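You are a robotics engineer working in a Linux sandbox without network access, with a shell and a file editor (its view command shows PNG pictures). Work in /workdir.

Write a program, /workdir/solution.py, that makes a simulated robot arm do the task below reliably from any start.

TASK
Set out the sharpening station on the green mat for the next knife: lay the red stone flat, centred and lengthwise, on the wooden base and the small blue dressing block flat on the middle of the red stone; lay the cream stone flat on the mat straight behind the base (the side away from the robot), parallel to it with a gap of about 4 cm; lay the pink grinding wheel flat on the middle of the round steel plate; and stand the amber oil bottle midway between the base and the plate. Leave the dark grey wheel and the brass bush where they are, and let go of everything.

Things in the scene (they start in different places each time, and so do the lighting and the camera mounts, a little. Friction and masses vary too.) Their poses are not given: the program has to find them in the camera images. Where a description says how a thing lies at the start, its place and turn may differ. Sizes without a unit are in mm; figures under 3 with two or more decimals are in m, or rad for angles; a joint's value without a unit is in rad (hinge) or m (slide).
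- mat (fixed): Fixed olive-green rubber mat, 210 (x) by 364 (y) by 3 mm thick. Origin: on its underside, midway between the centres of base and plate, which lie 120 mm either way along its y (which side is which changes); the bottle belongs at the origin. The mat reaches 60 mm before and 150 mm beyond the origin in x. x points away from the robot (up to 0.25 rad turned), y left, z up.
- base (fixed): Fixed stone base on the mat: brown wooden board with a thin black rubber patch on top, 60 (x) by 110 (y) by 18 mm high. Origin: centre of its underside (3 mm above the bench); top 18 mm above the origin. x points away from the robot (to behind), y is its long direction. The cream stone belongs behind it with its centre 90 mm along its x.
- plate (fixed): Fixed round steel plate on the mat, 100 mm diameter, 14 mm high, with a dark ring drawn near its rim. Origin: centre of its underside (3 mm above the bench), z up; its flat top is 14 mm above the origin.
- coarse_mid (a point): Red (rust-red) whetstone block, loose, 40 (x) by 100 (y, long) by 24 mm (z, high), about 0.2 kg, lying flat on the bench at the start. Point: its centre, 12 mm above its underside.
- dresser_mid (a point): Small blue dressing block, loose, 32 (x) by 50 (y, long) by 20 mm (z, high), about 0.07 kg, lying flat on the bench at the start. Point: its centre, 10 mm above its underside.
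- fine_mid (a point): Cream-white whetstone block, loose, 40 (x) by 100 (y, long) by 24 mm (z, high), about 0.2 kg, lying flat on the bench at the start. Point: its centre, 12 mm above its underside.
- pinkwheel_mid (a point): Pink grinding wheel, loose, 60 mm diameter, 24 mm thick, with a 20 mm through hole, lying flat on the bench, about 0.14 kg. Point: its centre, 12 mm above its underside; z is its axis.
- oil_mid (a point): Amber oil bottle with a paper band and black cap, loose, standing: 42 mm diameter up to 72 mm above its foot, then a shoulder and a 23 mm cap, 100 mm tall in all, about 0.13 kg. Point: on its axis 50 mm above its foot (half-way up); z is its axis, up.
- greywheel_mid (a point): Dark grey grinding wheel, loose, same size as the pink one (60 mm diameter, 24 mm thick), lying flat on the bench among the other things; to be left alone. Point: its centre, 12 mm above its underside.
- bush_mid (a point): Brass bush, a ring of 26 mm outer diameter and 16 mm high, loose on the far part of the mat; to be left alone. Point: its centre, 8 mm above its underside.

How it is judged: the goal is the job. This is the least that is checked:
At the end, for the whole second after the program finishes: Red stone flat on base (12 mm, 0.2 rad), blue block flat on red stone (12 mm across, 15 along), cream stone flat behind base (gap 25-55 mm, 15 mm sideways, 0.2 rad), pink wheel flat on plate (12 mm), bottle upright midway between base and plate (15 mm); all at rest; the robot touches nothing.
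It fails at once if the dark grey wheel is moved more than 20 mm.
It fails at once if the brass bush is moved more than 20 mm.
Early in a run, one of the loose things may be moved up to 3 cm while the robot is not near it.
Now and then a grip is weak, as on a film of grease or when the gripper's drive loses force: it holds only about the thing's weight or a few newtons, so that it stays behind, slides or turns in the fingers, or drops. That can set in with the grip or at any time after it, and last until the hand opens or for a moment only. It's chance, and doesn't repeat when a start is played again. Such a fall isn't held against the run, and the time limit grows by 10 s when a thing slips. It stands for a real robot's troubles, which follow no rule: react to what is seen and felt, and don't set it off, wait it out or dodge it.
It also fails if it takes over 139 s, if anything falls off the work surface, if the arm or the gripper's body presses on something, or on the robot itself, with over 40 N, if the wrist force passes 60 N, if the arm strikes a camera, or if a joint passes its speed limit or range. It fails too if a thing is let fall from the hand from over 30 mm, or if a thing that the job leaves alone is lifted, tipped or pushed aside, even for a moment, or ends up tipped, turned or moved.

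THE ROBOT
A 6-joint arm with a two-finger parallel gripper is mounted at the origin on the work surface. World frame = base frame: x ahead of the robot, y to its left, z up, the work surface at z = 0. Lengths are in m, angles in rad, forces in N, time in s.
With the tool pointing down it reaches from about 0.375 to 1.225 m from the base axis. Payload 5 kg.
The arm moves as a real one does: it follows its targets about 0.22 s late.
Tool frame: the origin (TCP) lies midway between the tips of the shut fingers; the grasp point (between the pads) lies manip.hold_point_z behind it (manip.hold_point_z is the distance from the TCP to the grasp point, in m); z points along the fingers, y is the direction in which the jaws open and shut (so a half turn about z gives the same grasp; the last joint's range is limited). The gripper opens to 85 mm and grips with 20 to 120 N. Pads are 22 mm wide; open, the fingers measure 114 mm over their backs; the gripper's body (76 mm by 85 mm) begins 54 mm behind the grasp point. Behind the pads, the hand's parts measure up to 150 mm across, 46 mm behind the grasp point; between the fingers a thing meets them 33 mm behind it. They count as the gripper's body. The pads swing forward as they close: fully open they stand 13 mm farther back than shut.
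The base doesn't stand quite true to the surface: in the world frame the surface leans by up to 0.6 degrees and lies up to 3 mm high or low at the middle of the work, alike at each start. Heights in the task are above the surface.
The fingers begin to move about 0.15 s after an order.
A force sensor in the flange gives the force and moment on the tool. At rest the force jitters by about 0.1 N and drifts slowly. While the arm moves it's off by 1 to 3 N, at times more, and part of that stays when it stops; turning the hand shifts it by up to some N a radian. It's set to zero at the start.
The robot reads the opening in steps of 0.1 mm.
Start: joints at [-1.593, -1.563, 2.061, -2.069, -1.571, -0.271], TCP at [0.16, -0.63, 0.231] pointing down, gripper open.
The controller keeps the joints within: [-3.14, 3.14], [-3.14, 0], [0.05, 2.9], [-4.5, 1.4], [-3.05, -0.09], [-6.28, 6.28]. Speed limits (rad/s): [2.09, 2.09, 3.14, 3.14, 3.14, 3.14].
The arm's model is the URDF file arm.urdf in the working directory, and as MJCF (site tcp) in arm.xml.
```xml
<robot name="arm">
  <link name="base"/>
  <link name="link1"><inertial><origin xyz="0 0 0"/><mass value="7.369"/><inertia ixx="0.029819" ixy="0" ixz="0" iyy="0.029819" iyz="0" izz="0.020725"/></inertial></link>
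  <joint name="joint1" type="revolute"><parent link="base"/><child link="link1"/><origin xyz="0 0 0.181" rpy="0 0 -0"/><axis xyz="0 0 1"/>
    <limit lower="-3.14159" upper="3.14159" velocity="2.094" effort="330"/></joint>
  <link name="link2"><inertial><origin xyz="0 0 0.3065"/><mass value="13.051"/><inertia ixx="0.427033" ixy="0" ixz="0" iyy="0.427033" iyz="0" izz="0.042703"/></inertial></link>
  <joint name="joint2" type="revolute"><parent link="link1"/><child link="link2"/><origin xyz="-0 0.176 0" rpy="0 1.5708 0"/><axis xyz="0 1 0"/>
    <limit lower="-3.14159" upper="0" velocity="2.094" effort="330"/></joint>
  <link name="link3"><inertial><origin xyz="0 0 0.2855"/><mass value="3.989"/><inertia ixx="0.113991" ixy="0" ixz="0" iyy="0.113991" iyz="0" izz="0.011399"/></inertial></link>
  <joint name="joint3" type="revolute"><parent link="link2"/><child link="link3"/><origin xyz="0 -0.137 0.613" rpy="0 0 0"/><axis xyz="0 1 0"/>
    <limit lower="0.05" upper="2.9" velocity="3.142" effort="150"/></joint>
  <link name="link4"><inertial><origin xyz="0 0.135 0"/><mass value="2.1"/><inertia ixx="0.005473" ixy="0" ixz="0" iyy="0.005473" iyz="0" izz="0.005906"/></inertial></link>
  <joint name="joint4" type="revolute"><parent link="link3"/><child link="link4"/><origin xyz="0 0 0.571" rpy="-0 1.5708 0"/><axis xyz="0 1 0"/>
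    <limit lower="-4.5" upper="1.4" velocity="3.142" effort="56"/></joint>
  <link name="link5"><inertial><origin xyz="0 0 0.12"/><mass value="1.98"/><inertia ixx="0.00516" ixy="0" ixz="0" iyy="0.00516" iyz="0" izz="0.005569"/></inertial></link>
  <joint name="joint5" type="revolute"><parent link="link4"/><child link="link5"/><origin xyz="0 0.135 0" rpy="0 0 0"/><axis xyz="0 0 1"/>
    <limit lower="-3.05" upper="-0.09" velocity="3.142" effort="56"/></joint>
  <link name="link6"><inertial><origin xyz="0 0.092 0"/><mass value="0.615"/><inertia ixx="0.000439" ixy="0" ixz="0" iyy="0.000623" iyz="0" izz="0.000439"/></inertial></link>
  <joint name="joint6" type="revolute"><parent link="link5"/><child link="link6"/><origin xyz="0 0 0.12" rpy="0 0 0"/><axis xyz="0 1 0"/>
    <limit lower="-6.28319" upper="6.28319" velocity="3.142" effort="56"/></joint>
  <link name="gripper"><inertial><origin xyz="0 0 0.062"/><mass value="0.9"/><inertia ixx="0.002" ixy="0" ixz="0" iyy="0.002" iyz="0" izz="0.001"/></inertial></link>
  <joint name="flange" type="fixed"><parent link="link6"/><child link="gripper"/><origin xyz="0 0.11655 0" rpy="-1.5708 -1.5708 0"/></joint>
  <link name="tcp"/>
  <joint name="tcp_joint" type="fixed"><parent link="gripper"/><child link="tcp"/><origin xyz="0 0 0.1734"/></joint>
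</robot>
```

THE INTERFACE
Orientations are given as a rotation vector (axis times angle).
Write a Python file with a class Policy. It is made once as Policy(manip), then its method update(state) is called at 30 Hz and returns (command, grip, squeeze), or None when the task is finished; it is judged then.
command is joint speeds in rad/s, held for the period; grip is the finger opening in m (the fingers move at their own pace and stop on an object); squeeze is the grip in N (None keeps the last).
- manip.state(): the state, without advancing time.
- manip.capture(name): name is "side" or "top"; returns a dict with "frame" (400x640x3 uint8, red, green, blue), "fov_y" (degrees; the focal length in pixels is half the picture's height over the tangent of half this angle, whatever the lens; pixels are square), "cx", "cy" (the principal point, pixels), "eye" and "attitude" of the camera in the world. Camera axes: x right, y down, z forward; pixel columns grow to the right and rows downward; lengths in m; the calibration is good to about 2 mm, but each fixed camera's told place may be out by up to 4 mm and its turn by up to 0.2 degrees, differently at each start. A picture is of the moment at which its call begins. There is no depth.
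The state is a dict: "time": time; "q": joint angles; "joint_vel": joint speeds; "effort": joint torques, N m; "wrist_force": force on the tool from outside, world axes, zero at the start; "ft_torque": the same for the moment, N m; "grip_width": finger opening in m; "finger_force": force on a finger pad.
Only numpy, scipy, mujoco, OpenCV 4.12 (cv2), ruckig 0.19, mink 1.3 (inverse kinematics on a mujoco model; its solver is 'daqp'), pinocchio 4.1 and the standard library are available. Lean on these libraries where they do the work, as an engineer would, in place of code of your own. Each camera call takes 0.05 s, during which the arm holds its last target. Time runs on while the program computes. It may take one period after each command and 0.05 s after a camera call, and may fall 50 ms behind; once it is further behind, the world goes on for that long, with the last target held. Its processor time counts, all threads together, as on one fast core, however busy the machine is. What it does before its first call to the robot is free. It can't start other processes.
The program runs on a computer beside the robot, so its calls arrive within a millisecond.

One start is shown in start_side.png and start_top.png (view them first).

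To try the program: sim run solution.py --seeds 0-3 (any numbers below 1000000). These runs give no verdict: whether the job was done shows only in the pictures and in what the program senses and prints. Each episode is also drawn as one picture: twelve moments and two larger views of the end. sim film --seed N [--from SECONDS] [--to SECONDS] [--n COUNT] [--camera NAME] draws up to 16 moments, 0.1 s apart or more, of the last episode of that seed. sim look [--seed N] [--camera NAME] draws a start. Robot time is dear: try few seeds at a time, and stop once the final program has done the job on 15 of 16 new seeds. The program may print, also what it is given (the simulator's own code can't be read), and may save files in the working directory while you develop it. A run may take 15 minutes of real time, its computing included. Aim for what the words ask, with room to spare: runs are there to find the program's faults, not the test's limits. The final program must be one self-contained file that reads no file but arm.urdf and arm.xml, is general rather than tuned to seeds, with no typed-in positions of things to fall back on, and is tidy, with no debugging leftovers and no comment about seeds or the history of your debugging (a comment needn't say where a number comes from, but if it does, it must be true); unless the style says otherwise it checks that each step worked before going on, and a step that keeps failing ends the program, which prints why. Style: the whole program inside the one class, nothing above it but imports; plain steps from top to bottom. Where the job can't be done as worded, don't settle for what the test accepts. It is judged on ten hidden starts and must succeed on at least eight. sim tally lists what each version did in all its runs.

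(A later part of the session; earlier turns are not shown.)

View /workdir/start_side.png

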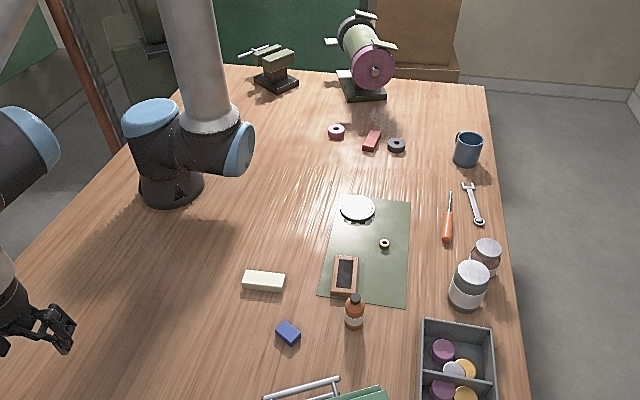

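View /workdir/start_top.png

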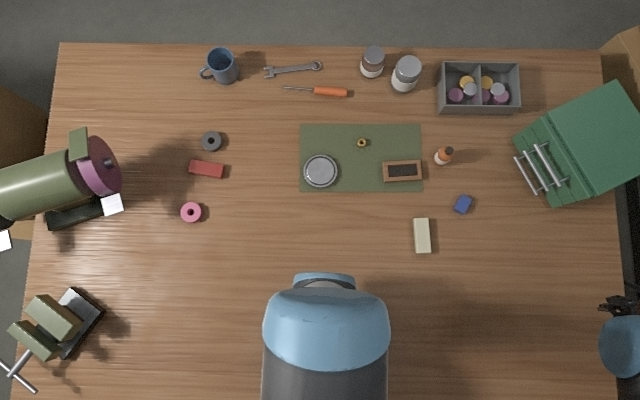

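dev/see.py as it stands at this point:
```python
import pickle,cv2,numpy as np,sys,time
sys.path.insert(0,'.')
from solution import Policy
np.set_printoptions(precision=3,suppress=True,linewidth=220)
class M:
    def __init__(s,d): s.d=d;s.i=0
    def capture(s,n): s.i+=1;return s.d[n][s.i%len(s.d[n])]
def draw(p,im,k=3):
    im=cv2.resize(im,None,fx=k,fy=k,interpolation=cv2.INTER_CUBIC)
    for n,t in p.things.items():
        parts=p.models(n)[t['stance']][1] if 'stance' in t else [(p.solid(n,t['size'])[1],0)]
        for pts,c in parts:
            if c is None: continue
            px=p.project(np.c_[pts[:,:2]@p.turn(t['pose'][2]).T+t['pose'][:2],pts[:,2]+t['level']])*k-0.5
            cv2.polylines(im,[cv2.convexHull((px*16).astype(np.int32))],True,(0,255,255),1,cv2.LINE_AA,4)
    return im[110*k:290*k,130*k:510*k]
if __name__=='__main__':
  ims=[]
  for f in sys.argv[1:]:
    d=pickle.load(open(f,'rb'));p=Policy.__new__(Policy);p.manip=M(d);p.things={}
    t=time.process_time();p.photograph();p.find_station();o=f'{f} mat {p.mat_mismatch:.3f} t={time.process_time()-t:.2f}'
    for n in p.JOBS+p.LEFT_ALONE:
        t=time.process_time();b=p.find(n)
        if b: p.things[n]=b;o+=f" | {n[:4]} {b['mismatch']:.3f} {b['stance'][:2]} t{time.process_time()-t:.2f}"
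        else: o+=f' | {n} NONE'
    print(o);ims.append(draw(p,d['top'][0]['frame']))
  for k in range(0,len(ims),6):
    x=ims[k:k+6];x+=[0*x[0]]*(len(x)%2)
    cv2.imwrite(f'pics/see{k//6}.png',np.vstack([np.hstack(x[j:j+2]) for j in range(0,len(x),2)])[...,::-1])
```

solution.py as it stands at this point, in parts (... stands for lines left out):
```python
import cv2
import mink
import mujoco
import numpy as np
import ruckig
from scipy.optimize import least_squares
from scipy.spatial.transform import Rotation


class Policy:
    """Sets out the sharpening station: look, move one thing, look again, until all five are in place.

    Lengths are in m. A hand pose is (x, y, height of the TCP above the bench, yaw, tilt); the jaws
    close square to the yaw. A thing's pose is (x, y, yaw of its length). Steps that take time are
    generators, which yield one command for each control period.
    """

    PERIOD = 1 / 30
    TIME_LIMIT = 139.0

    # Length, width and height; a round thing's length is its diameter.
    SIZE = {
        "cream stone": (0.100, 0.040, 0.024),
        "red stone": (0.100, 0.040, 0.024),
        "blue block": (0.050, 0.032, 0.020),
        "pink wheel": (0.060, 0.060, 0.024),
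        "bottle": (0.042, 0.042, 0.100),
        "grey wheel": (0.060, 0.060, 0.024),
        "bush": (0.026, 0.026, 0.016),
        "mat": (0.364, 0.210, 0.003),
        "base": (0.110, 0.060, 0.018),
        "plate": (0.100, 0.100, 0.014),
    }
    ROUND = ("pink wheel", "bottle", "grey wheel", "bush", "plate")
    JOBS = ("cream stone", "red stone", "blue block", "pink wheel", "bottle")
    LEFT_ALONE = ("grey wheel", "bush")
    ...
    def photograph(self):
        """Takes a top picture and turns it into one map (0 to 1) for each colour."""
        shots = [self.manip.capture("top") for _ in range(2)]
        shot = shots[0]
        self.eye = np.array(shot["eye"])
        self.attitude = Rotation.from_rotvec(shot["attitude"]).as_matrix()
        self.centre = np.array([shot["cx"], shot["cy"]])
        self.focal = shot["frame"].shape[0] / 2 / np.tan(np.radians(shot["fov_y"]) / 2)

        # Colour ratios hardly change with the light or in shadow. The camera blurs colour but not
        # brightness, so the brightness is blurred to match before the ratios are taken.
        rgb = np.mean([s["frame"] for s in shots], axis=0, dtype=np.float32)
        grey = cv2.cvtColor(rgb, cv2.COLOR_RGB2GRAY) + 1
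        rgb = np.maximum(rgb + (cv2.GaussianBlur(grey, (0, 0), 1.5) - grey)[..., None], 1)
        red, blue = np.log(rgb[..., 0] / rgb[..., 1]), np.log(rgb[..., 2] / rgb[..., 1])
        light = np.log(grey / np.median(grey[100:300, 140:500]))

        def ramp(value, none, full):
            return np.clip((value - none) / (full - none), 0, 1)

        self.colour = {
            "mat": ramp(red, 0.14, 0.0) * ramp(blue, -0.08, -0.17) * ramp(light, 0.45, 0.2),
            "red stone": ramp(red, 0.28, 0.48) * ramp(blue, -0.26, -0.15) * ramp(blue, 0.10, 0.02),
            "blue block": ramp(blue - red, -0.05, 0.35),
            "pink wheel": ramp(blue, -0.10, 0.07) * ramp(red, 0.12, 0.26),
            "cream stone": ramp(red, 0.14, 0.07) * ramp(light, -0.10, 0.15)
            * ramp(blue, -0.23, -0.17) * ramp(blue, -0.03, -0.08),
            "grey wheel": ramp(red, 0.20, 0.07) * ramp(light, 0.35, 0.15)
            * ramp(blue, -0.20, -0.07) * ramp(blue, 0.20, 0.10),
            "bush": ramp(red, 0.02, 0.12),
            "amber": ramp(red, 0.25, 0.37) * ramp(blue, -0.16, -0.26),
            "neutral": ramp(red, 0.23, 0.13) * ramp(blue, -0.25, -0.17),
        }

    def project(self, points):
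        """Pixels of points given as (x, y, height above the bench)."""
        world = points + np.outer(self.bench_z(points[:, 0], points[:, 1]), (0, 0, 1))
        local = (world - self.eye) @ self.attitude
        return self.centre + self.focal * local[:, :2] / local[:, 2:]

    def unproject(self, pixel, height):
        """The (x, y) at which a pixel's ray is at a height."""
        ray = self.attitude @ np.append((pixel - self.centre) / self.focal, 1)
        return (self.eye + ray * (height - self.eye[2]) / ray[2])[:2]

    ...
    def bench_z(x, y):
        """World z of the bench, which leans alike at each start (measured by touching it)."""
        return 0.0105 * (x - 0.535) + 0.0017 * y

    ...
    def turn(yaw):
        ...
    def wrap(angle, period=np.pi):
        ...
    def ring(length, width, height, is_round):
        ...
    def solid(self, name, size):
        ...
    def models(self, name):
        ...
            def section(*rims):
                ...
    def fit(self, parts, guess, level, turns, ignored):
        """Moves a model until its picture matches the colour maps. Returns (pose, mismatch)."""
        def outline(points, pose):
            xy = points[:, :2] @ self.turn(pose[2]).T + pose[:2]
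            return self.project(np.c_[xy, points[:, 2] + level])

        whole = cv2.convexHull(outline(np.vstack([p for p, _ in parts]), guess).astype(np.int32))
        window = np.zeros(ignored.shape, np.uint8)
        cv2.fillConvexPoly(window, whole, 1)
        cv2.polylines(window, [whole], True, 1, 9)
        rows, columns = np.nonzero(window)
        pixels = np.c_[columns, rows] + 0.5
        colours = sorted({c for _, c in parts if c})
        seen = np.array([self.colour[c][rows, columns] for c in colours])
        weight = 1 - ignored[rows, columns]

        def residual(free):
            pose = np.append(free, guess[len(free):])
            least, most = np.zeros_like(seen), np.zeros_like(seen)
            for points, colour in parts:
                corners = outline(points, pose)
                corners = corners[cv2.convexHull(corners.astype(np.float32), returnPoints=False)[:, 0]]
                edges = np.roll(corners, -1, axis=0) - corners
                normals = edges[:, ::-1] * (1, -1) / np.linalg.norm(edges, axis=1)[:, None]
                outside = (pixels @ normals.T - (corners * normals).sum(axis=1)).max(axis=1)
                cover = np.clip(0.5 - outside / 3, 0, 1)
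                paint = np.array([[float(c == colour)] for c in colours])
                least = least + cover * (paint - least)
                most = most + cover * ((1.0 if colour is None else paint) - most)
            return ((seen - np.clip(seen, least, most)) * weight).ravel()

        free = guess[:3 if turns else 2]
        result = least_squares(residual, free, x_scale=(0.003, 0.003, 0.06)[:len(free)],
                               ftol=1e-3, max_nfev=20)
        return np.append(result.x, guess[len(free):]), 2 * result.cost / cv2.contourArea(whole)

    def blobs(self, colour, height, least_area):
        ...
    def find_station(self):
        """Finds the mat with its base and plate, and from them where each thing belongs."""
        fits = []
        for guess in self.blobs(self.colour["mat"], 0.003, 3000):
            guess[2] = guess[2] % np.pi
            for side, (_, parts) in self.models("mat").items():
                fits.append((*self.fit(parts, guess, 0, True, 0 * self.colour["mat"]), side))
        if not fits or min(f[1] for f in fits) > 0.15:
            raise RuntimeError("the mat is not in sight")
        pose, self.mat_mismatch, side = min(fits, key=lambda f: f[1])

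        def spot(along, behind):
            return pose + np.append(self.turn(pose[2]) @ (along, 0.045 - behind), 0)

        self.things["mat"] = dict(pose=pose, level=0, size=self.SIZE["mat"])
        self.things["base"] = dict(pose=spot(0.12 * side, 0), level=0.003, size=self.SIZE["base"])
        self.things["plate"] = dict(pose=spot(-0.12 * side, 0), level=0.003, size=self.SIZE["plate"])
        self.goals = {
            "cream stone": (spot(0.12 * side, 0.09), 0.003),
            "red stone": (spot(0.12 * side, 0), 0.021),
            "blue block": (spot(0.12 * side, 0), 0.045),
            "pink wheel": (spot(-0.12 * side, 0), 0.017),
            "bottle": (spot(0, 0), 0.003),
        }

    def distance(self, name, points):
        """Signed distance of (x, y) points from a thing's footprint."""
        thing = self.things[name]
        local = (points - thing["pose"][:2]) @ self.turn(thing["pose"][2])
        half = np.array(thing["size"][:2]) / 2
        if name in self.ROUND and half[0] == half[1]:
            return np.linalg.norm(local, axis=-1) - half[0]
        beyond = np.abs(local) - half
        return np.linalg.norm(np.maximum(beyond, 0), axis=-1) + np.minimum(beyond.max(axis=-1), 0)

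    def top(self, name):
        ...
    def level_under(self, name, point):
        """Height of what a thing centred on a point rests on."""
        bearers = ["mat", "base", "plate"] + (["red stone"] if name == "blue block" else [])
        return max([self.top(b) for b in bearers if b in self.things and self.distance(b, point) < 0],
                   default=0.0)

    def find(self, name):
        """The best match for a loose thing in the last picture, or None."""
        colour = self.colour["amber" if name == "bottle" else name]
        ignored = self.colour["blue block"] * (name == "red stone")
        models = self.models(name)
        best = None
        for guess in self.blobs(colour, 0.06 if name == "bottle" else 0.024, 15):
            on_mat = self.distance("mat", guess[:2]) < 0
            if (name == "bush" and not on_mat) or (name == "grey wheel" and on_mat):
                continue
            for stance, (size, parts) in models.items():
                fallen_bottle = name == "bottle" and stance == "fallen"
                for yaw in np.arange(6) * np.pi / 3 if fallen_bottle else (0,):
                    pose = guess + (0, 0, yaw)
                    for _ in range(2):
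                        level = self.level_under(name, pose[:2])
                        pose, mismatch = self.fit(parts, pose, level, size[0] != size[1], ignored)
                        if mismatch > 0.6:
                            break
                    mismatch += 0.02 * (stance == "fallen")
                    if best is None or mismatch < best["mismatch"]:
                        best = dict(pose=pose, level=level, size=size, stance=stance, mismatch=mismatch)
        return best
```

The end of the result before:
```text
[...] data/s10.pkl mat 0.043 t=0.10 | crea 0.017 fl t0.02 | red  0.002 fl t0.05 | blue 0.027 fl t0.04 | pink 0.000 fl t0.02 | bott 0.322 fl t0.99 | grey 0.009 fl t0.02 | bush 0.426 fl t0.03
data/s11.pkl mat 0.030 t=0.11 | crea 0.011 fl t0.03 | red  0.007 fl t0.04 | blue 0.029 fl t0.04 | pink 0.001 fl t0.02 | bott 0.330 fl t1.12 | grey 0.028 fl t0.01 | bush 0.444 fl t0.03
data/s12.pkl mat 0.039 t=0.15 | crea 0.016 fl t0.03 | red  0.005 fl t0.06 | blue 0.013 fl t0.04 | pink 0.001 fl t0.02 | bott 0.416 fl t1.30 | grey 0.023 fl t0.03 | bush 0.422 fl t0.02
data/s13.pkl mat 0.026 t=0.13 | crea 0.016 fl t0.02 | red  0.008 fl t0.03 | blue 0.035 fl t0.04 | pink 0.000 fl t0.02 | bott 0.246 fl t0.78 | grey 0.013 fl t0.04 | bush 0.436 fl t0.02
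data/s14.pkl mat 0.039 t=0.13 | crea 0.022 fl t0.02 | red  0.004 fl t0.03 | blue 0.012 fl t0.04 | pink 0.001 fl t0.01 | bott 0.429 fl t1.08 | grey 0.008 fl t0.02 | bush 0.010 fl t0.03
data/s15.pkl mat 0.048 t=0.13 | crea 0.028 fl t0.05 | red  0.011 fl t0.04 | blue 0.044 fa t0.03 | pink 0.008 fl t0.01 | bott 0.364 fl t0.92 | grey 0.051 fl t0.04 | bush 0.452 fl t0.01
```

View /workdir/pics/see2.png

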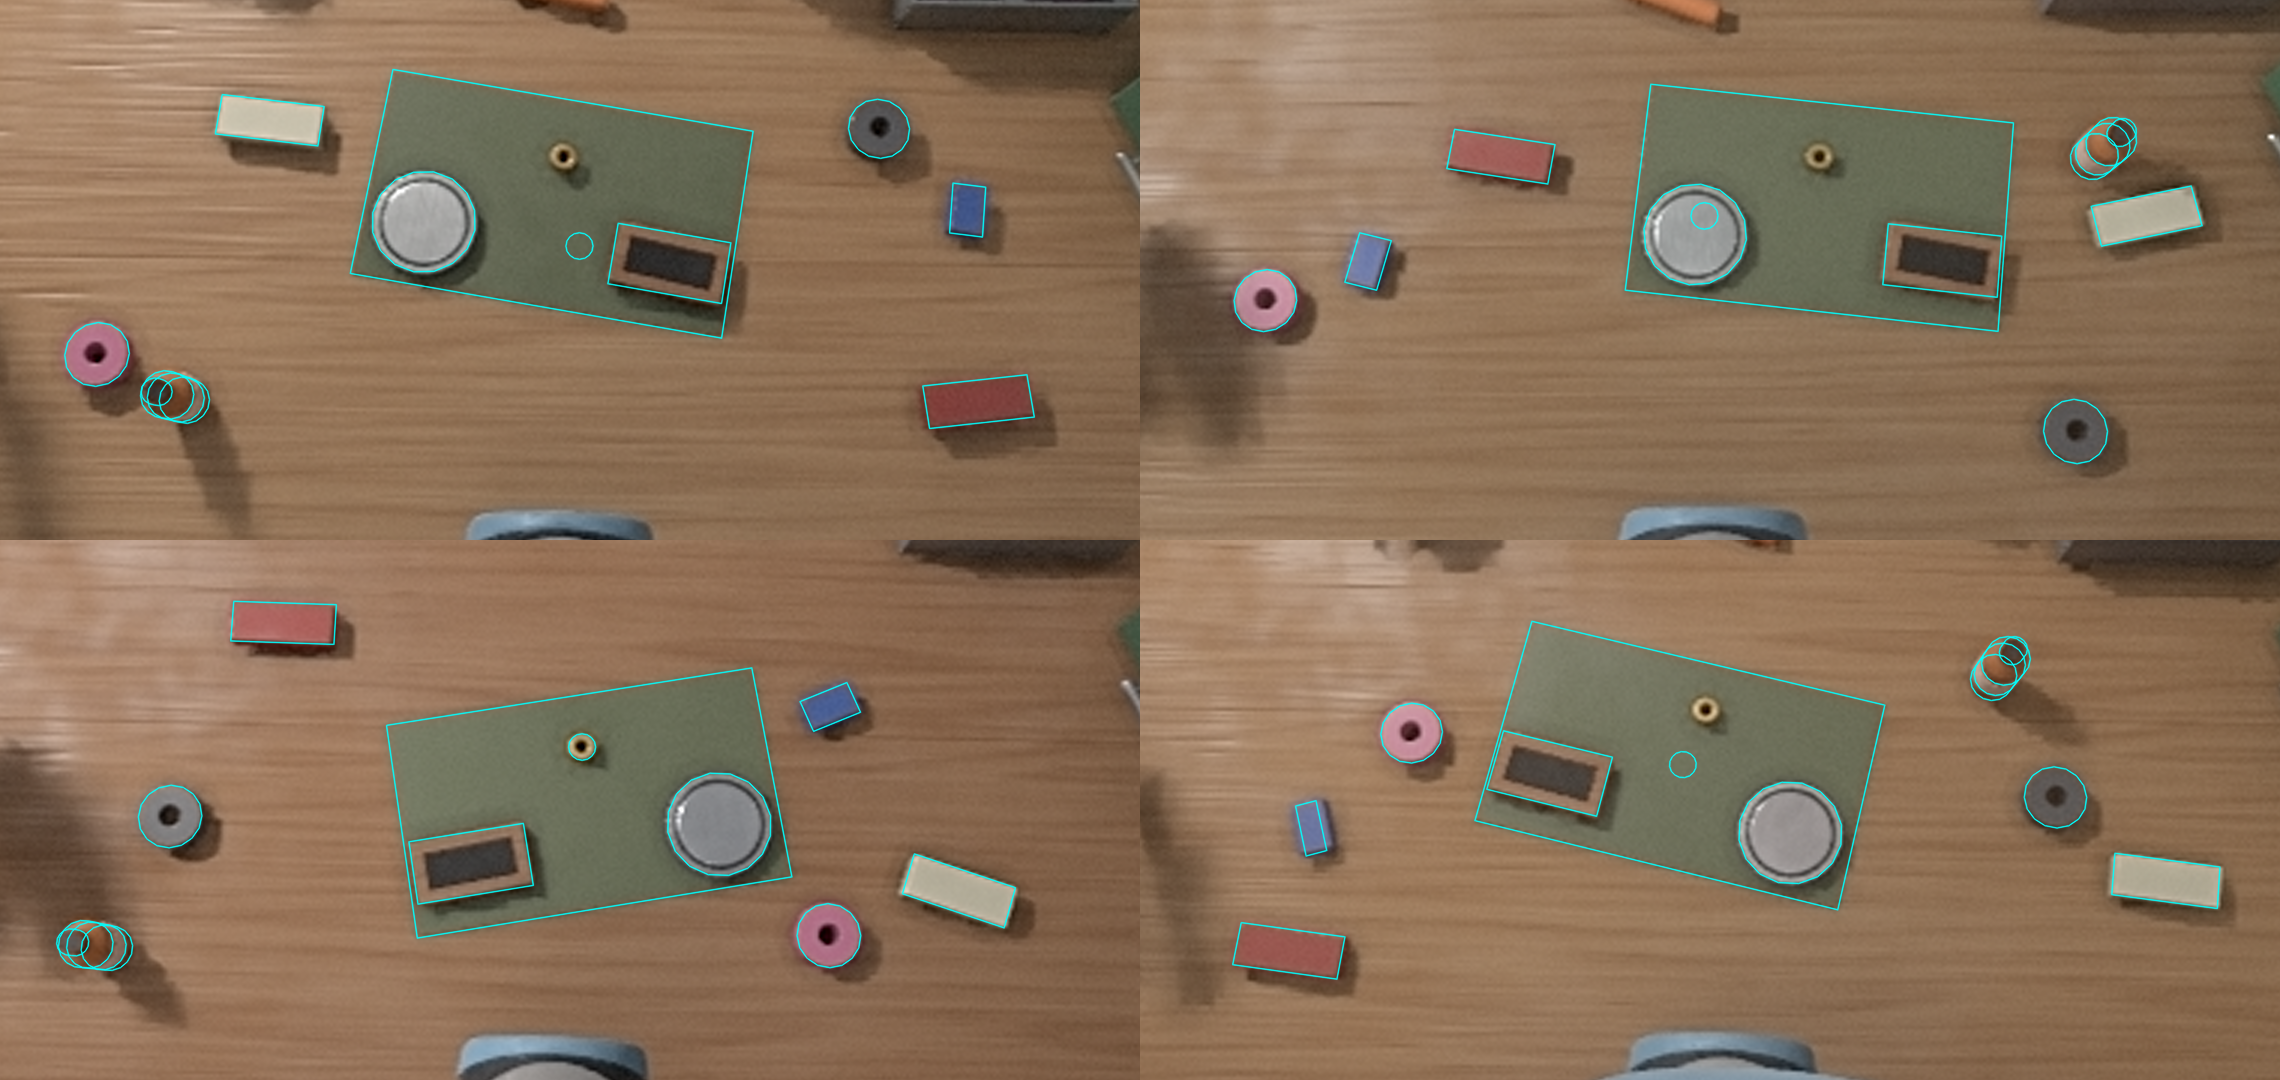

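```bash
cd /workdir; cat > solution.py <<'E'
import cv2
import mink
import mujoco
import numpy as np
import ruckig
from scipy.optimize import least_squares
from scipy.spatial.transform import Rotation


class Policy:
    """Sets out the sharpening station: look, move one thing, look again, until all five are in place.

    Lengths are in m. A hand pose is (x, y, height of the TCP above the bench, yaw, tilt); the jaws
    close square to the yaw. A thing's pose is (x, y, yaw of its length), as the top camera sees it.
    Steps that take time are generators, which yield one command for each control period.
    """

    PERIOD = 1 / 30
    TIME_LIMIT = 139.0
    SPEED_LIMITS = np.array([2.09, 2.09, 3.14, 3.14, 3.14, 3.14])
    UP = np.array([0, 0, 1.0, 0, 0])
    TRAVEL_HEIGHT = 0.14  # the empty hand clears the standing bottle
    CARRY_GAP = 0.026  # enough for a thing that stays behind to show in the finger opening
    FEEL_SPEED = 0.009  # contact is stiff and the arm lags, so it is only ever met this slowly
    FIRM, GENTLE = 50.0, 20.0
    MOST_TRIES = 5

    # Length, width and height.
    SIZE = {
        "cream stone": (0.100, 0.040, 0.024),
        "red stone": (0.100, 0.040, 0.024),
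        "blue block": (0.050, 0.032, 0.020),
        "pink wheel": (0.060, 0.060, 0.024),
        "bottle": (0.042, 0.042, 0.100),
        "grey wheel": (0.060, 0.060, 0.024),
        "bush": (0.026, 0.026, 0.016),
        "mat": (0.364, 0.210, 0.003),
        "base": (0.110, 0.060, 0.018),
        "plate": (0.100, 0.100, 0.014),
    }
    ROUND = ("pink wheel", "bottle", "grey wheel", "bush", "plate")
    JOBS = ("cream stone", "red stone", "blue block", "pink wheel", "bottle")
    LEFT_ALONE = ("grey wheel", "bush")

    def __init__(self, manip):
        self.manip = manip
        self.arm = mink.Configuration(mujoco.MjModel.from_xml_path("arm.xml"))
        self.reach = mink.FrameTask("tcp", "site", position_cost=1.0, orientation_cost=1.0)
        self.state = manip.state()
        self.joints = np.array(self.state["q"])  # the targets that the commands have added up to
        self.arm.update(self.joints)
        tcp = self.arm.get_transform_frame_to_world("tcp", "site")
        (x, y, z), axes = tcp.translation(), tcp.rotation().as_matrix()
        self.hand = np.array([x, y, z - self.bench_z(x, y), np.arctan2(axes[1, 0], axes[0, 0]), 0])
        self.opening, self.squeeze = 0.085, self.GENTLE
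        self.held_width = None
        self.things = {}
        self.tries = dict.fromkeys(self.JOBS, 0)
        self.camera_offset = np.zeros(2)  # add to what the camera sees to get the arm's (x, y)
        self.offset_rows, self.offset_values = [0.3 * np.eye(2)], [np.zeros(2)]
        self.steps = self.run()

    def update(self, state):
        self.state = state
        try:
            return next(self.steps, None)
        except RuntimeError as reason:
            print(f"Stopped at {state['time']:.1f} s: {reason}")
            return None

    def report(self, text):
        print(f"{self.state['time']:5.1f} s  {text}")

    # ------------------------------------------------------------------ the job

    def run(self):
        self.photograph()
        self.find_station()
        yield from self.look()
        while waiting := [name for name in self.JOBS if not self.in_place(name)]:
            if self.state["time"] > self.TIME_LIMIT - 8:
                raise RuntimeError(f"no time is left for the {', '.join(waiting)}")
            name, grasp = self.choose(waiting)
            self.tries[name] += 1
            if self.tries[name] > self.MOST_TRIES:
                raise RuntimeError(f"the {name} is not in place after {self.MOST_TRIES} tries")

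            seen = self.things[name]["pose"]
            picked = placed = None
            if (yield from self.pick(name, grasp)):
                picked = self.hand.copy()
                if (yield from self.carry(name, grasp)):
                    placed = self.hand.copy()
                yield from self.release(grasp)
            yield from self.park()
            yield from self.look()
            if placed is not None:
                self.learn_camera_offset(seen, picked, placed, self.things[name]["pose"])

        for name in self.JOBS:
            miss, turned = self.error(name)
            self.report(f"{name} in place: off by {1000 * miss:.1f} mm and {turned:.2f} rad")

    def error(self, name):
        """How far a thing is from where it belongs, and by how much it is turned."""
        pose, goal = self.things[name]["pose"], self.goal(name)[0]
        turned = 0 if name in self.ROUND else abs(self.wrap(pose[2] - goal[2]))
        return np.linalg.norm(pose[:2] - goal[:2]), turned

    def goal(self, name):
        """The pose a thing belongs in and the height of what it rests on there."""
        if name == "blue block":
            return self.things["red stone"]["pose"], self.top("red stone")
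        return self.goals[name]

    def in_place(self, name):
        """A near miss is put right while time and tries allow."""
        thing = self.things[name]
        miss, turned = self.error(name)
        fussy = self.tries[name] < 3 and self.state["time"] < self.TIME_LIMIT - self.time_needed()
        return (thing["rests_flat"] and (name != "blue block" or self.in_place("red stone"))
                and miss < (0.005 if fussy else 0.009) and turned < (0.07 if fussy else 0.14))

    def time_needed(self):
        """Time for the things that have not been touched yet, and for one more move."""
        return 20 * (1 + sum(tries == 0 for tries in self.tries.values()))

    def choose(self, waiting):
        """The first thing that the hand has room around, or else the one with the most room."""
        ready = [name for name in waiting if name != "blue block" or "red stone" not in waiting]
        ready = [name for name in ready if not self.goal_is_taken(name, waiting)] or ready
        grasps = {name: self.plan_grasp(name) for name in ready}
        name = max(ready, key=lambda n: min(grasps[n]["room"], 0.008))
        if grasps[name]["room"] < 0:
            raise RuntimeError(f"there is no room for the fingers around the {name}")
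        return name, grasps[name]

    def goal_is_taken(self, name, waiting):
        """Whether another waiting thing has fallen where this one belongs."""
        pose = self.goal(name)[0]
        area = self.grid(self.SIZE[name][0], 0.085) @ self.turn(pose[2]).T + pose[:2]
        return any(self.distance(other, area).min() < 0 for other in waiting if other != name)

    def learn_camera_offset(self, seen_before, picked, placed, seen_after):
        """The jaws centre a thing across them and keep its place along them, so where it is seen
        before and after a move tells how far the camera is out."""
        along = np.outer(self.turn(placed[3])[:, 0], self.turn(picked[3])[:, 0])
        rows = np.eye(2) - along
        values = placed[:2] - seen_after[:2] + along @ (seen_before[:2] - picked[:2])
        if np.linalg.norm(values - rows @ self.camera_offset) < (0.012 if len(self.offset_rows) < 3 else 0.005):
            self.offset_rows.append(rows)
            self.offset_values.append(values)
            self.camera_offset = np.linalg.lstsq(
                np.vstack(self.offset_rows), np.concatenate(self.offset_values), rcond=None)[0]

    # ------------------------------------------------------------------ handling one thing

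    def pick(self, name, grasp):
        """Takes hold of a thing. Returns whether it is properly between the fingers."""
        pose = grasp["pose"] + np.r_[self.camera_offset, 0, 0, 0]
        self.opening, self.squeeze = grasp["opening"], self.GENTLE
        yield from self.swing(self.at_height(pose, self.TRAVEL_HEIGHT))

        # Feel the way where the fingertips would land on the thing if it had been moved.
        brink = min(self.top(name), pose[2] + 0.035) - self.pad_rise(self.opening)
        past = pose[2] if self.tries[name] > 1 else max(brink - 0.005, pose[2])
        bumped = yield from self.move(self.at_height(pose, brink + 0.003), 0.25)
        bumped = bumped or (yield from self.feel_down(past, 4.0))
        bumped = bumped or (yield from self.move(pose, 0.04, limit=6.0))
        if bumped:
            self.report(f"the fingers met something on the way to the {name}")
            return False

        yield from self.settle()
        self.opening = 0.0
        yield from self.wait_for_fingers()
        self.squeeze = self.FIRM
        yield from self.wait(0.25)
        width = self.state["grip_width"]
        if abs(width - grasp["width"]) > 0.004:
            self.report(f"the grip on the {name} is {1000 * width:.0f} mm wide, which is wrong")
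            self.opening = grasp["opening"]
            yield from self.wait_for_fingers()
            return False
        self.held_width = width
        return True

    def carry(self, name, grasp):
        """Takes the held thing to its place and sets it down. Returns whether it stayed in the hand."""
        route, speed = self.plan_route(name, grasp)
        trouble = yield from self.move(route[0], 0.12)
        if not trouble:
            yield from self.settle()
            trouble = yield from self.follow(route, speed, 0.5)
        if trouble:
            self.report(f"{trouble} while carrying the {name}")
            yield from self.wait(0.5)
        under = self.level_under(name, self.hand[:2] - self.camera_offset)
        if self.state["grip_width"] < 0.005:
            return False
        touched = yield from self.set_down(under + grasp["height"], self.CARRY_GAP if not trouble else 1)
        return touched and not trouble

    def set_down(self, height, slack):
        """Lowers the held thing until it bears. It may hang lower than it did, by up to the slack."""
        self.held_width, self.squeeze = None, self.GENTLE
        if self.hand[2] > height + slack:
            yield from self.move(self.at_height(self.hand, height + slack), 0.12)
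        yield from self.settle()
        touched = yield from self.feel_down(height - 0.003, 6.0)
        if abs(self.hand[2] - height) > 0.002:
            self.report(f"set down {1000 * (self.hand[2] - height):.0f} mm off the expected height")
            return False
        return bool(touched)

    def release(self, grasp):
        self.held_width = None
        self.opening = min(grasp["width"] + 0.020, 0.085)
        yield from self.wait_for_fingers()

    def park(self):
        """Takes the arm out of the top camera's view of the work."""
        yield from self.move(self.at_height(self.hand, max(self.TRAVEL_HEIGHT, self.hand[2])), 0.3, limit=np.inf)
        bearing, radius = -1.1, 0.48
        yaw = self.hand[3] - np.pi * np.round((self.hand[3] - bearing) / np.pi)
        yield from self.swing(np.array([radius * np.cos(bearing), radius * np.sin(bearing), 0.17, yaw, 0]))
        yield from self.wait(0.15)

    # ------------------------------------------------------------------ planning

    def plan_grasp(self, name):
        """The hand pose and opening that leave the most room around the hand, up to what is useful."""
        thing = self.things[name]
        length, width, _ = thing["size"]
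        x, y, yaw = thing["pose"]
        height = 0.053 if name == "bottle" else 0.004
        yaws = np.arange(24) * np.pi / 24 if name in self.ROUND else [yaw]
        shifts = [0] if name in self.ROUND else np.array([0, -0.1, 0.1, -0.2, 0.2]) * length
        bearing = np.arctan2(y, x)
        options = []
        for yaw in yaws:
            yaw = bearing + self.wrap(yaw - bearing)
            for shift in shifts:
                centre = (x, y) + shift * self.turn(yaw)[:, 0]
                pose = np.r_[centre, thing["level"] + height, yaw, 0]
                for play in (0.026, 0.020, 0.014):
                    opening = min(width + play, 0.085)
                    room = self.room(name, pose, opening)
                    # Jaws that open along x stay clear of the tall machines at the bench's ends.
                    merit = min(room, 0.015) + 0.4 * play - 0.15 * abs(shift) - 0.002 * abs(np.cos(yaw))
                    options.append((merit, dict(pose=pose, opening=opening, room=room, width=width,
                                                height=height, shift=shift)))
        return max(options, key=lambda option: option[0])[1]

    def room(self, name, pose, opening):
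        """Least distance between the lowered hand and the other things."""
        # Parts of the hand: how far above the TCP they begin, their width and their span.
        parts = ((0.0, 0.022, opening + 0.029), (0.028, 0.040, opening + 0.065), (0.060, 0.085, 0.150))
        room = 1.0
        for rise, width, span in parts:
            area = self.grid(width, span) @ self.turn(pose[3]).T + pose[:2]
            for other in self.things:
                if other != name and self.top(other) > pose[2] + rise:
                    if name == "red stone" and other == "blue block" and self.things[other]["level"] > 0.04:
                        continue
                    room = min(room, self.distance(other, area).min())
        return room

    def plan_route(self, name, grasp):
        """A low route for the held thing, bowed so that a fall would do the least harm."""
        goal, level = self.goal(name)
        yaw = self.hand[3] + self.wrap(goal[2] - self.hand[3])
        start = self.hand.copy()
        end = np.r_[goal[:2] + self.camera_offset + grasp["shift"] * self.turn(yaw)[:, 0], 0, yaw, 0]
        share = np.linspace(0, 1, 41)[:, None]
        across = self.turn(np.pi / 2) @ (end - start)[:2]
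        load = self.grid(*self.SIZE[name][:2], count=5)
        fingers = self.grid(0.022, grasp["width"] + 0.029, count=3)
        shape = np.vstack([load * (0.85 if name in self.ROUND else 1), fingers])
        radii = [np.hypot(*start[:2]), np.hypot(*end[:2])]

        options = []
        for bow in np.linspace(-0.5, 0.5, 21):
            for lean in (1.0, 0.6, 1.7):
                route = start + share * (end - start)
                route[:, :2] += bow * across * np.sin(np.pi * share) * (1 + (lean - 1) * (share - 0.5))
                radius = np.hypot(route[:, 0], route[:, 1])
                cost = np.linalg.norm(np.diff(route[:, :2], axis=0), axis=1).sum()
                cost += 100 * max(0, min(0.39, *radii) - radius.min())
                cost += 100 * max(0, route[:, 0].max() - max(start[0], end[0]) - 0.03)
                cost += 100 * max(0, np.abs(route[:, 1]).max() - max(abs(start[1]), abs(end[1])) - 0.01)
                swept = np.array([shape @ self.turn(p[3]).T + p[:2] for p in route]) - self.camera_offset
                floor = max(level, self.things[name]["level"])
                for other in self.things:
                    if other in (name, "mat"):
                        continue
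                    gaps = self.distance(other, swept).min(axis=1)
                    if gaps.min() < (0.045 if other == "bottle" else 0.012):
                        floor = max(floor, self.top(other) - (0.008 if self.top(other) > level else 0))
                    harm = 3.0 if other in self.LEFT_ALONE + ("bottle",) else 0.5
                    cost += harm * np.clip(1 - gaps / 0.04, 0, 1).mean()
                route[:, 2] = floor + self.CARRY_GAP + grasp["height"]
                options.append((cost + 8 * floor, route))
        return min(options, key=lambda option: option[0])[1], 0.14 if name == "bottle" else 0.22

    # ------------------------------------------------------------------ moving

    def command(self, pose):
        """The command that brings the arm's target to a hand pose within one period."""
        x, y, height, yaw, tilt = self.hand = np.array(pose)
        rotation = mink.SO3.from_rpy_radians(np.pi, tilt, yaw)
        position = np.array([x, y, height + self.bench_z(x, y)])
        self.reach.set_target(mink.SE3.from_rotation_and_translation(rotation, position))
        self.arm.update(self.joints)
        for _ in range(2):
            self.arm.integrate_inplace(mink.solve_ik(self.arm, [self.reach], 1.0, "daqp", 1e-6), 1.0)
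        speeds = (self.arm.q - self.joints) / self.PERIOD
        speeds /= max(1.0, np.max(np.abs(speeds) / (0.85 * self.SPEED_LIMITS)))
        self.joints = self.joints + speeds * self.PERIOD
        return speeds, self.opening, self.squeeze

    def actual_hand(self):
        """The hand pose, with the position that the lagging arm really has."""
        self.arm.update(np.array(self.state["q"]))
        x, y, z = self.arm.get_transform_frame_to_world("tcp", "site").translation()
        return np.r_[x, y, z - self.bench_z(x, y), self.hand[3:]]

    def follow(self, route, speed, acceleration, limit=15.0):
        """Runs along a list of hand poses. Stops early, and returns why, on a bump or a slip."""
        steps = np.diff(route, axis=0)
        turning = np.abs(steps[:, 3:]).max(axis=1) * speed / (1.3 if self.held_width is None else 1.0)
        marks = np.r_[0, np.cumsum(np.maximum(np.linalg.norm(steps[:, :3], axis=1), turning) + 1e-9)]
        request, timing = ruckig.InputParameter(1), ruckig.Trajectory(1)
        request.current_position, request.target_position = [0.0], [marks[-1]]
        request.max_velocity, request.max_acceleration = [speed], [acceleration]
        request.max_jerk = [10 * acceleration]
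        ruckig.Ruckig(1).calculate(request, timing)

        rest = np.array(self.state["wrist_force"])
        for time in np.arange(self.PERIOD, timing.duration + self.PERIOD, self.PERIOD):
            mark = timing.at_time(min(time, timing.duration))[0][0]
            yield self.command([np.interp(mark, marks, column) for column in np.transpose(route)])
            if np.linalg.norm(self.state["wrist_force"] - rest) > limit:
                yield from self.recoil()
                return "a bump"
            if self.held_width is not None and abs(self.state["grip_width"] - self.held_width) > 0.002:
                return "a slip"
        return None

    def move(self, pose, speed, limit=15.0):
        return (yield from self.follow(np.array([self.hand, pose]), speed, 1.0, limit))

    def swing(self, pose):
        """Moves the empty hand around the robot's base, above everything on the bench."""
        route = np.linspace(self.hand, pose, 30)
        ends = np.array([self.hand, pose])
        bearings = np.linspace(*np.arctan2(ends[:, 1], ends[:, 0]), 30)
        radii = np.linspace(*np.hypot(ends[:, 0], ends[:, 1]), 30)
        route[:, 0], route[:, 1] = radii * np.cos(bearings), radii * np.sin(bearings)
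        if (yield from self.follow(route, 0.6, 1.5, limit=25.0)):
            raise RuntimeError("the arm bumped into something")
        yield from self.settle(0.01)

    def feel_down(self, height, limit):
        """Creeps down to a height. Stops early, and returns True, when the wrist feels the limit."""
        yield from self.settle(0.002)
        rest = self.state["wrist_force"][2]
        while self.actual_hand()[2] > height + 0.0005:
            lower = max(self.hand[2] - self.FEEL_SPEED * self.PERIOD, height)
            yield self.command(self.at_height(self.hand, lower))
            if self.state["wrist_force"][2] - rest > limit:
                yield from self.recoil()
                return True
        return False

    def recoil(self):
        """Stops the lagging arm where it is, by briefly pulling the target back past it."""
        here = self.actual_hand()
        back = here - np.clip(2 * (self.hand - here), -0.01, 0.01)
        for pose in (back, back, here):
            yield self.command(pose)

    def settle(self, within=0.0005):
        """Waits until the arm has caught up with its target."""
        for _ in range(30):
            if np.linalg.norm(self.actual_hand() - self.hand) < within:
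                break
            yield self.command(self.hand)

    def wait(self, seconds):
        for _ in range(round(seconds / self.PERIOD)):
            yield self.command(self.hand)

    def wait_for_fingers(self):
        yield from self.wait(0.25)
        for _ in range(15):
            before = self.state["grip_width"]
            yield from self.wait(0.1)
            if abs(self.state["grip_width"] - before) < 0.0005:
                break

    # ------------------------------------------------------------------ seeing

    def look(self):
        """Finds all the loose things."""
        for _ in range(3):
            self.photograph()
            missing = []
            for name in self.JOBS + self.LEFT_ALONE:
                thing = self.find(name)
                if thing is not None:
                    self.things[name] = thing
                elif name in self.JOBS or name not in self.things:
                    missing.append(name)
            yield self.command(self.hand)
            if not missing:
                return
            yield from self.wait(0.5)
        raise RuntimeError(f"not in sight: {', '.join(missing)}")

    def photograph(self):
        """Takes a top picture and turns it into one map (0 to 1) for each colour."""
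        shots = [self.manip.capture("top") for _ in range(2)]
        shot = shots[0]
        self.eye = np.array(shot["eye"])
        self.attitude = Rotation.from_rotvec(shot["attitude"]).as_matrix()
        self.centre = np.array([shot["cx"], shot["cy"]])
        self.focal = shot["frame"].shape[0] / 2 / np.tan(np.radians(shot["fov_y"]) / 2)

        # Colour ratios hardly change with the light or in shadow. The camera blurs colour but not
        # brightness, so the brightness is blurred to match before the ratios are taken.
        rgb = np.mean([s["frame"] for s in shots], axis=0, dtype=np.float32)
        grey = cv2.cvtColor(rgb, cv2.COLOR_RGB2GRAY) + 1
        rgb = np.maximum(rgb + (cv2.GaussianBlur(grey, (0, 0), 1.5) - grey)[..., None], 1)
        red, blue = np.log(rgb[..., 0] / rgb[..., 1]), np.log(rgb[..., 2] / rgb[..., 1])
        light = np.log(grey / np.median(grey[100:300, 140:500]))
        wood = cv2.medianBlur((500 * np.clip(red, 0.2, 0.32)).astype(np.uint8), 41) / 500

        def ramp(value, none, full):
            return np.clip((value - none) / (full - none), 0, 1)

        self.colour = {
            "mat": ramp(red, 0.14, 0.0) * ramp(blue, -0.08, -0.17) * ramp(light, 0.45, 0.2),
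            "red stone": ramp(red, 0.28, 0.48) * ramp(blue, -0.26, -0.15) * ramp(blue, 0.10, 0.02),
            "blue block": ramp(blue - red, -0.15, 0.25) * ramp(blue, 0.0, 0.12),
            "pink wheel": ramp(blue, -0.10, 0.07) * ramp(red, 0.12, 0.26),
            "cream stone": (ramp(red, 0.14, 0.07) * ramp(light, -0.10, 0.15)
                            * ramp(blue, -0.23, -0.17) * ramp(blue, -0.03, -0.08)),
            "grey wheel": (ramp(red, 0.20, 0.07) * ramp(light, 0.35, 0.15)
                           * ramp(blue, -0.20, -0.07) * ramp(blue, 0.20, 0.10)),
            "bush": ramp(red, 0.02, 0.12),
            "amber": ramp(red - wood, 0.02, 0.11) * ramp(blue, -0.16, -0.26),
            "colourless": ramp(red - wood, -0.01, -0.08) * ramp(blue, -0.25, -0.19),
        }

    def find_station(self):
        """Finds the mat with its base and plate, and from them where each thing belongs."""
        fits = []
        for guess in self.blobs(self.colour["mat"], self.SIZE["mat"]):
            guess[2] %= np.pi
            for side in (1, -1):
                parts = [(self.rims("mat")[1], "mat")]
                for fixture, along in (("base", 0.12 * side), ("plate", -0.12 * side)):
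                    parts.append((np.vstack(self.rims(fixture)) + (along, 0.045, 0.003), ""))
                fits.append((*self.fit(parts, guess, 0, True), side))
        if not fits or min(f[1] for f in fits) > 0.15:
            raise RuntimeError("the mat is not in sight")
        pose, _, side = min(fits, key=lambda f: f[1])

        def spot(along, behind):
            return pose + np.append(self.turn(pose[2]) @ (along, 0.045 - behind), 0)

        base, plate = spot(0.12 * side, 0), spot(-0.12 * side, 0)
        for name, at, level in (("mat", pose, 0), ("base", base, 0.003), ("plate", plate, 0.003)):
            self.things[name] = dict(pose=at, level=level, size=self.SIZE[name])
        self.goals = {
            "cream stone": (spot(0.12 * side, 0.09), self.top("mat")),
            "red stone": (base, self.top("base")),
            "pink wheel": (plate, self.top("plate")),
            "bottle": (spot(0, 0), self.top("mat")),
        }

    def find(self, name):
        """The best match for a loose thing in the last picture, or None."""
        size = self.SIZE[name]
        guesses = self.blobs(self.colour["amber" if name == "bottle" else name], size)
        if name in self.LEFT_ALONE:
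            guesses = [g for g in guesses if (self.distance("mat", g[:2]) < 0) == (name == "bush")]
        best = self.match(name, self.model(name), size, guesses)
        best["rests_flat"] = best["mismatch"] < (0.5 if name == "bottle" else 0.15)
        return best if best["mismatch"] < 0.7 else None

    def match(self, name, parts, size, guesses):
        """Fits a model from each guess, at the height of what lies under it, and keeps the best."""
        hidden = self.colour["blue block"] if name == "red stone" else None
        best = dict(mismatch=np.inf)
        for pose in guesses:
            for _ in range(2):
                level = self.level_under(name, pose[:2])
                pose, mismatch = self.fit(parts, pose, level, size[0] != size[1], hidden)
            if mismatch < best["mismatch"]:
                best = dict(pose=pose, level=level, size=size, mismatch=mismatch)
        return best

    def model(self, name):
        """A thing as convex parts to be painted in order, each with a colour (None: any)."""
        _, width, height = self.SIZE[name]
        if name == "bottle":
            sections = (("amber", (width, 0), (width, 0.018)),
                        ("colourless", (width, 0.018), (width, 0.053)),
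                        ("amber", (width, 0.053), (width, 0.072), (0.020, 0.086)),
                        ("colourless", (0.023, 0.087), (0.023, height)))
            return [(np.vstack([self.circle(*rim) for rim in rims]), colour) for colour, *rims in sections]
        bottom, top = self.rims(name)
        parts = [(np.vstack([bottom, top]), None), (top, name)]
        if name in self.ROUND:
            parts.append((self.circle(0.38 * width, height), None))
        return parts

    def blobs(self, colour, size):
        """Rough poses of the patches of a colour in the working area that best suit a size."""
        mask = cv2.morphologyEx((colour > 0.5).astype(np.uint8), cv2.MORPH_OPEN, np.ones((3, 3)))
        contours, _ = cv2.findContours(mask, cv2.RETR_LIST, cv2.CHAIN_APPROX_SIMPLE)
        found = []
        for contour in contours:
            if cv2.contourArea(contour) < 12:
                continue
            corners = cv2.boxPoints(cv2.minAreaRect(contour))
            box = np.array([self.unproject(corner, min(size[2], 0.06)) for corner in corners])
            x, y = box.mean(axis=0)
            short, long = sorted((box[1] - box[0], box[2] - box[1]), key=np.linalg.norm)
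            if 0.2 < x < 0.78 and abs(y) < 0.56:
                odd = abs(np.linalg.norm(long) - size[0]) + abs(np.linalg.norm(short) - size[1])
                found.append((odd, x, y, np.arctan2(long[1], long[0])))
        return [np.array(blob[1:]) for blob in sorted(found)[:4]]

    def fit(self, parts, guess, level, turns, hidden=None):
        """Moves a model until its picture matches the colour maps. Returns (pose, mismatch)."""
        def outline(points, pose):
            xy = points[:, :2] @ self.turn(pose[2]).T + pose[:2]
            return self.project(np.c_[xy, points[:, 2] + level])

        whole = cv2.convexHull(outline(np.vstack([p for p, _ in parts]), guess).astype(np.int32))
        window = np.zeros(self.colour["mat"].shape, np.uint8)
        cv2.fillConvexPoly(window, whole, 1)
        cv2.polylines(window, [whole], True, 1, 9)
        rows, columns = np.nonzero(window)
        pixels = np.c_[columns, rows] + 0.5
        colours = sorted({colour for _, colour in parts if colour})
        seen = np.array([self.colour[colour][rows, columns] for colour in colours])
        weight = 1.0 if hidden is None else hidden[rows, columns] < 0.05

        def residual(free):
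            pose = np.append(free, guess[len(free):])
            least, most = np.zeros_like(seen), np.zeros_like(seen)
            for points, colour in parts:
                corners = outline(points, pose)
                corners = corners[cv2.convexHull(corners.astype(np.float32), returnPoints=False)[:, 0]]
                edges = np.roll(corners, -1, axis=0) - corners
                normals = edges[:, ::-1] * (1, -1) / np.linalg.norm(edges, axis=1)[:, None]
                outside = (pixels @ normals.T - (corners * normals).sum(axis=1)).max(axis=1)
                cover = np.clip(0.5 - outside / 3, 0, 1)
                paint = np.array([[float(c == colour)] for c in colours])
                least = least + cover * (paint - least)
                most = most + cover * ((1.0 if colour is None else paint) - most)
            return ((seen - np.clip(seen, least, most)) * weight).ravel()

        free = guess[:3 if turns else 2]
        result = least_squares(residual, free, x_scale=(0.003, 0.003, 0.06)[:len(free)], ftol=1e-3, max_nfev=20)
        pose = np.append(result.x, guess[len(free):])
        if np.linalg.norm(pose[:2] - guess[:2]) > 0.025:
            return guess, np.inf
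        return pose, 2 * result.cost / cv2.contourArea(whole)

    def project(self, points):
        """Pixels of points given as (x, y, height above the bench)."""
        world = points + np.outer(self.bench_z(points[:, 0], points[:, 1]), (0, 0, 1))
        local = (world - self.eye) @ self.attitude
        return self.centre + self.focal * local[:, :2] / local[:, 2:]

    def unproject(self, pixel, height):
        """The (x, y) at which a pixel's ray is at a height."""
        ray = self.attitude @ np.append((pixel - self.centre) / self.focal, 1)
        return (self.eye + ray * (height - self.eye[2]) / ray[2])[:2]

    # ------------------------------------------------------------------ geometry

    def distance(self, name, points):
        """Signed distance of (x, y) points from a thing's footprint."""
        thing = self.things[name]
        local = (points - thing["pose"][:2]) @ self.turn(thing["pose"][2])
        half = np.array(thing["size"][:2]) / 2
        if half[0] == half[1]:
            return np.linalg.norm(local, axis=-1) - half[0]
        beyond = np.abs(local) - half
        return np.linalg.norm(np.maximum(beyond, 0), axis=-1) + np.minimum(beyond.max(axis=-1), 0)

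    def top(self, name):
        return self.things[name]["level"] + self.things[name]["size"][2]

    def level_under(self, name, point):
        """Height of what a thing centred on a point rests on."""
        bearers = ["mat", "base", "plate"] + (["red stone"] if name == "blue block" else [])
        return max([self.top(b) for b in bearers if b in self.things and self.distance(b, point) < 0], default=0.0)

    def rims(self, name):
        """Corners of the bottom and of the top of a block or disc."""
        length, width, height = self.SIZE[name]
        if name in self.ROUND:
            return [self.circle(width, z) for z in (0, height)]
        return [np.c_[self.grid(length, width, count=2), np.full(4, z)] for z in (0, height)]

    @staticmethod
    def circle(diameter, height):
        angles = np.linspace(0, 2 * np.pi, 16, endpoint=False)
        return np.c_[diameter / 2 * np.cos(angles), diameter / 2 * np.sin(angles), np.full(16, height)]

    @staticmethod
    def grid(length, width, count=9):
        """Points spread over a rectangle about the origin."""
        shares = np.linspace(-0.5, 0.5, count)
        return np.stack(np.meshgrid(length * shares, width * shares), axis=-1).reshape(-1, 2)

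    @staticmethod
    def turn(yaw):
        return np.array([[np.cos(yaw), -np.sin(yaw)], [np.sin(yaw), np.cos(yaw)]])

    @staticmethod
    def wrap(angle):
        """The smallest angle that is the same as this one but for half turns."""
        return (angle + np.pi / 2) % np.pi - np.pi / 2

    @staticmethod
    def at_height(pose, height):
        return np.r_[pose[:2], height, pose[3:]]

    @staticmethod
    def bench_z(x, y):
        """World z of the bench, which leans alike at each start (measured by touching it)."""
        return 0.0105 * (x - 0.535) + 0.0017 * y

    @staticmethod
    def pad_rise(opening):
        """How far behind the TCP the fingertips stand at an opening."""
        return np.interp(opening, (0.0, 0.040, 0.060, 0.085), (0.0, 0.0013, 0.0047, 0.0125))
E
python - <<'E'
s=open('dev/see.py').read()
s=s.replace("p.models(n)[t['stance']][1] if 'stance' in t else [(p.solid(n,t['size'])[1],0)]","p.model(n) if 'mismatch' in t else [(p.rims(n)[1],0)]").replace("mat {p.mat_mismatch:.3f} ","").replace(" {b['stance'][:2]}","")
s=s.replace("print(o);","t=time.process_time();o+=' room '+str(np.array([p.plan_grasp(n)['room'] for n in p.JOBS]))+f' {time.process_time()-t:.2f}';print(o);")
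open('dev/see.py','w').write(s)
E
export OMP_NUM_THREADS=1 OPENBLAS_NUM_THREADS=1; python dev/see.py data/s{0..15}.pkl
```

```text
data/s0.pkl t=0.83 | crea 0.013 t0.01 | red  0.004 t0.01 | blue 0.010 t0.02 | pink 0.001 t0.01 | bott 0.242 t0.08 | grey 0.010 t0.01 | bush 0.005 t0.03 room [0.073 0.118 0.048 0.05  1.   ] 0.04
data/s1.pkl t=0.84 | crea 0.012 t0.07 | red  0.008 t0.01 | blue 0.009 t0.02 | pink 0.001 t0.01 | bott 0.258 t0.11 | grey 0.008 t0.07 | bush 0.005 t0.03 room [0.104 0.088 0.102 0.142 1.   ] 0.04
data/s2.pkl t=0.71 | crea 0.014 t0.01 | red  0.002 t0.01 | blue 0.007 t0.03 | pink 0.001 t0.01 | bott 0.262 t0.12 | grey 0.008 t0.04 | bush 0.022 t0.03 room [0.068 0.104 0.16  0.054 1.   ] 0.04
data/s3.pkl t=0.87 | crea 0.035 t0.01 | red  0.002 t0.02 | blue 0.009 t0.02 | pink 0.001 t0.01 | bott 0.370 t0.06 | grey 0.008 t0.04 | bush 0.001 t0.03 room [0.073 0.068 0.03  0.039 1.   ] 0.04
data/s4.pkl t=0.86 | crea 0.021 t0.01 | red  0.002 t0.02 | blue 0.006 t0.01 | pink 0.001 t0.01 | bott 0.235 t0.09 | grey 0.013 t0.01 | bush 0.003 t0.01 room [-0.008  0.045  0.066  0.019  1.   ] 0.04
data/s5.pkl t=0.92 | crea 0.018 t0.04 | red  0.002 t0.01 | blue 0.008 t0.01 | pink 0.003 t0.01 | bott 0.315 t0.06 | grey 0.003 t0.06 | bush 0.002 t0.02 room [0.08  0.019 0.019 0.017 1.   ] 0.03
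data/s6.pkl t=0.91 | crea 0.009 t0.01 | red  0.002 t0.01 | blue 0.015 t0.02 | pink 0.000 t0.01 | bott 0.296 t0.04 | grey 0.020 t0.03 | bush 0.003 t0.01 room [0.054 0.014 0.06  0.02  1.   ] 0.03
data/s7.pkl t=0.88 | crea 0.013 t0.01 | red  0.015 t0.02 | blue 0.011 t0.05 | pink 0.002 t0.01 | bott 0.248 t0.05 | grey 0.011 t0.01 | bush 0.001 t0.03 room [0.058 0.126 0.031 0.058 1.   ] 0.04
data/s8.pkl t=0.91 | crea 0.008 t0.01 | red  0.005 t0.01 | blue 0.008 t0.02 | pink 0.000 t0.01 | bott 0.266 t0.05 | grey 0.015 t0.01 | bush 0.001 t0.03 room [-0.013  0.068  0.115  0.061  1.   ] 0.04
data/s9.pkl t=0.77 | crea 0.028 t0.01 | red  0.004 t0.01 | blue 0.012 t0.01 | pink 0.000 t0.01 | bott 0.260 t0.06 | grey 0.008 t0.07 | bush 0.002 t0.03 room [ 0.012 -0.007  0.051  0.037  1.   ] 0.04
data/s10.pkl t=0.93 | crea 0.017 t0.01 | red  0.002 t0.01 | blue 0.011 t0.02 | pink 0.000 t0.01 | bott 0.209 t0.03 | grey 0.009 t0.01 | bush 0.035 t0.03 room [0.091 0.054 0.068 0.063 1.   ] 0.03
data/s11.pkl t=0.47 | crea 0.011 t0.01 | red  0.007 t0.01 | blue 0.019 t0.02 | pink 0.001 t0.01 | bott 0.256 t0.04 | grey 0.028 t0.04 | bush 0.001 t0.02 room [0.032 0.022 0.037 0.018 1.   ] 0.03
data/s12.pkl t=0.85 | crea 0.016 t0.01 | red  0.005 t0.01 | blue 0.010 t0.02 | pink 0.001 t0.01 | bott 0.342 t0.15 | grey 0.023 t0.11 | bush 0.011 t0.03 room [0.103 0.112 0.047 0.017 1.   ] 0.04
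data/s13.pkl t=0.84 | crea 0.015 t0.01 | red  0.008 t0.01 | blue 0.016 t0.02 | pink 0.000 t0.01 | bott 0.232 t0.06 | grey 0.012 t0.03 | bush 0.001 t0.03 room [-0.016  0.094  0.034  0.063  1.   ] 0.04
data/s14.pkl t=0.79 | crea 0.022 t0.01 | red  0.004 t0.01 | blue 0.008 t0.02 | pink 0.001 t0.01 | bott 0.255 t0.09 | grey 0.008 t0.02 | bush 0.010 t0.03 room [0.069 0.138 0.087 0.053 1.   ] 0.03
data/s15.pkl t=0.96 | crea 0.028 t0.03 | red  0.011 t0.01 | blue 0.032 t0.01 | pink 0.008 t0.01 | bott 0.275 t0.06 | grey 0.051 t0.03 | bush 0.047 t0.01 room [0.072 0.043 0.059 0.064 1.   ] 0.03
```

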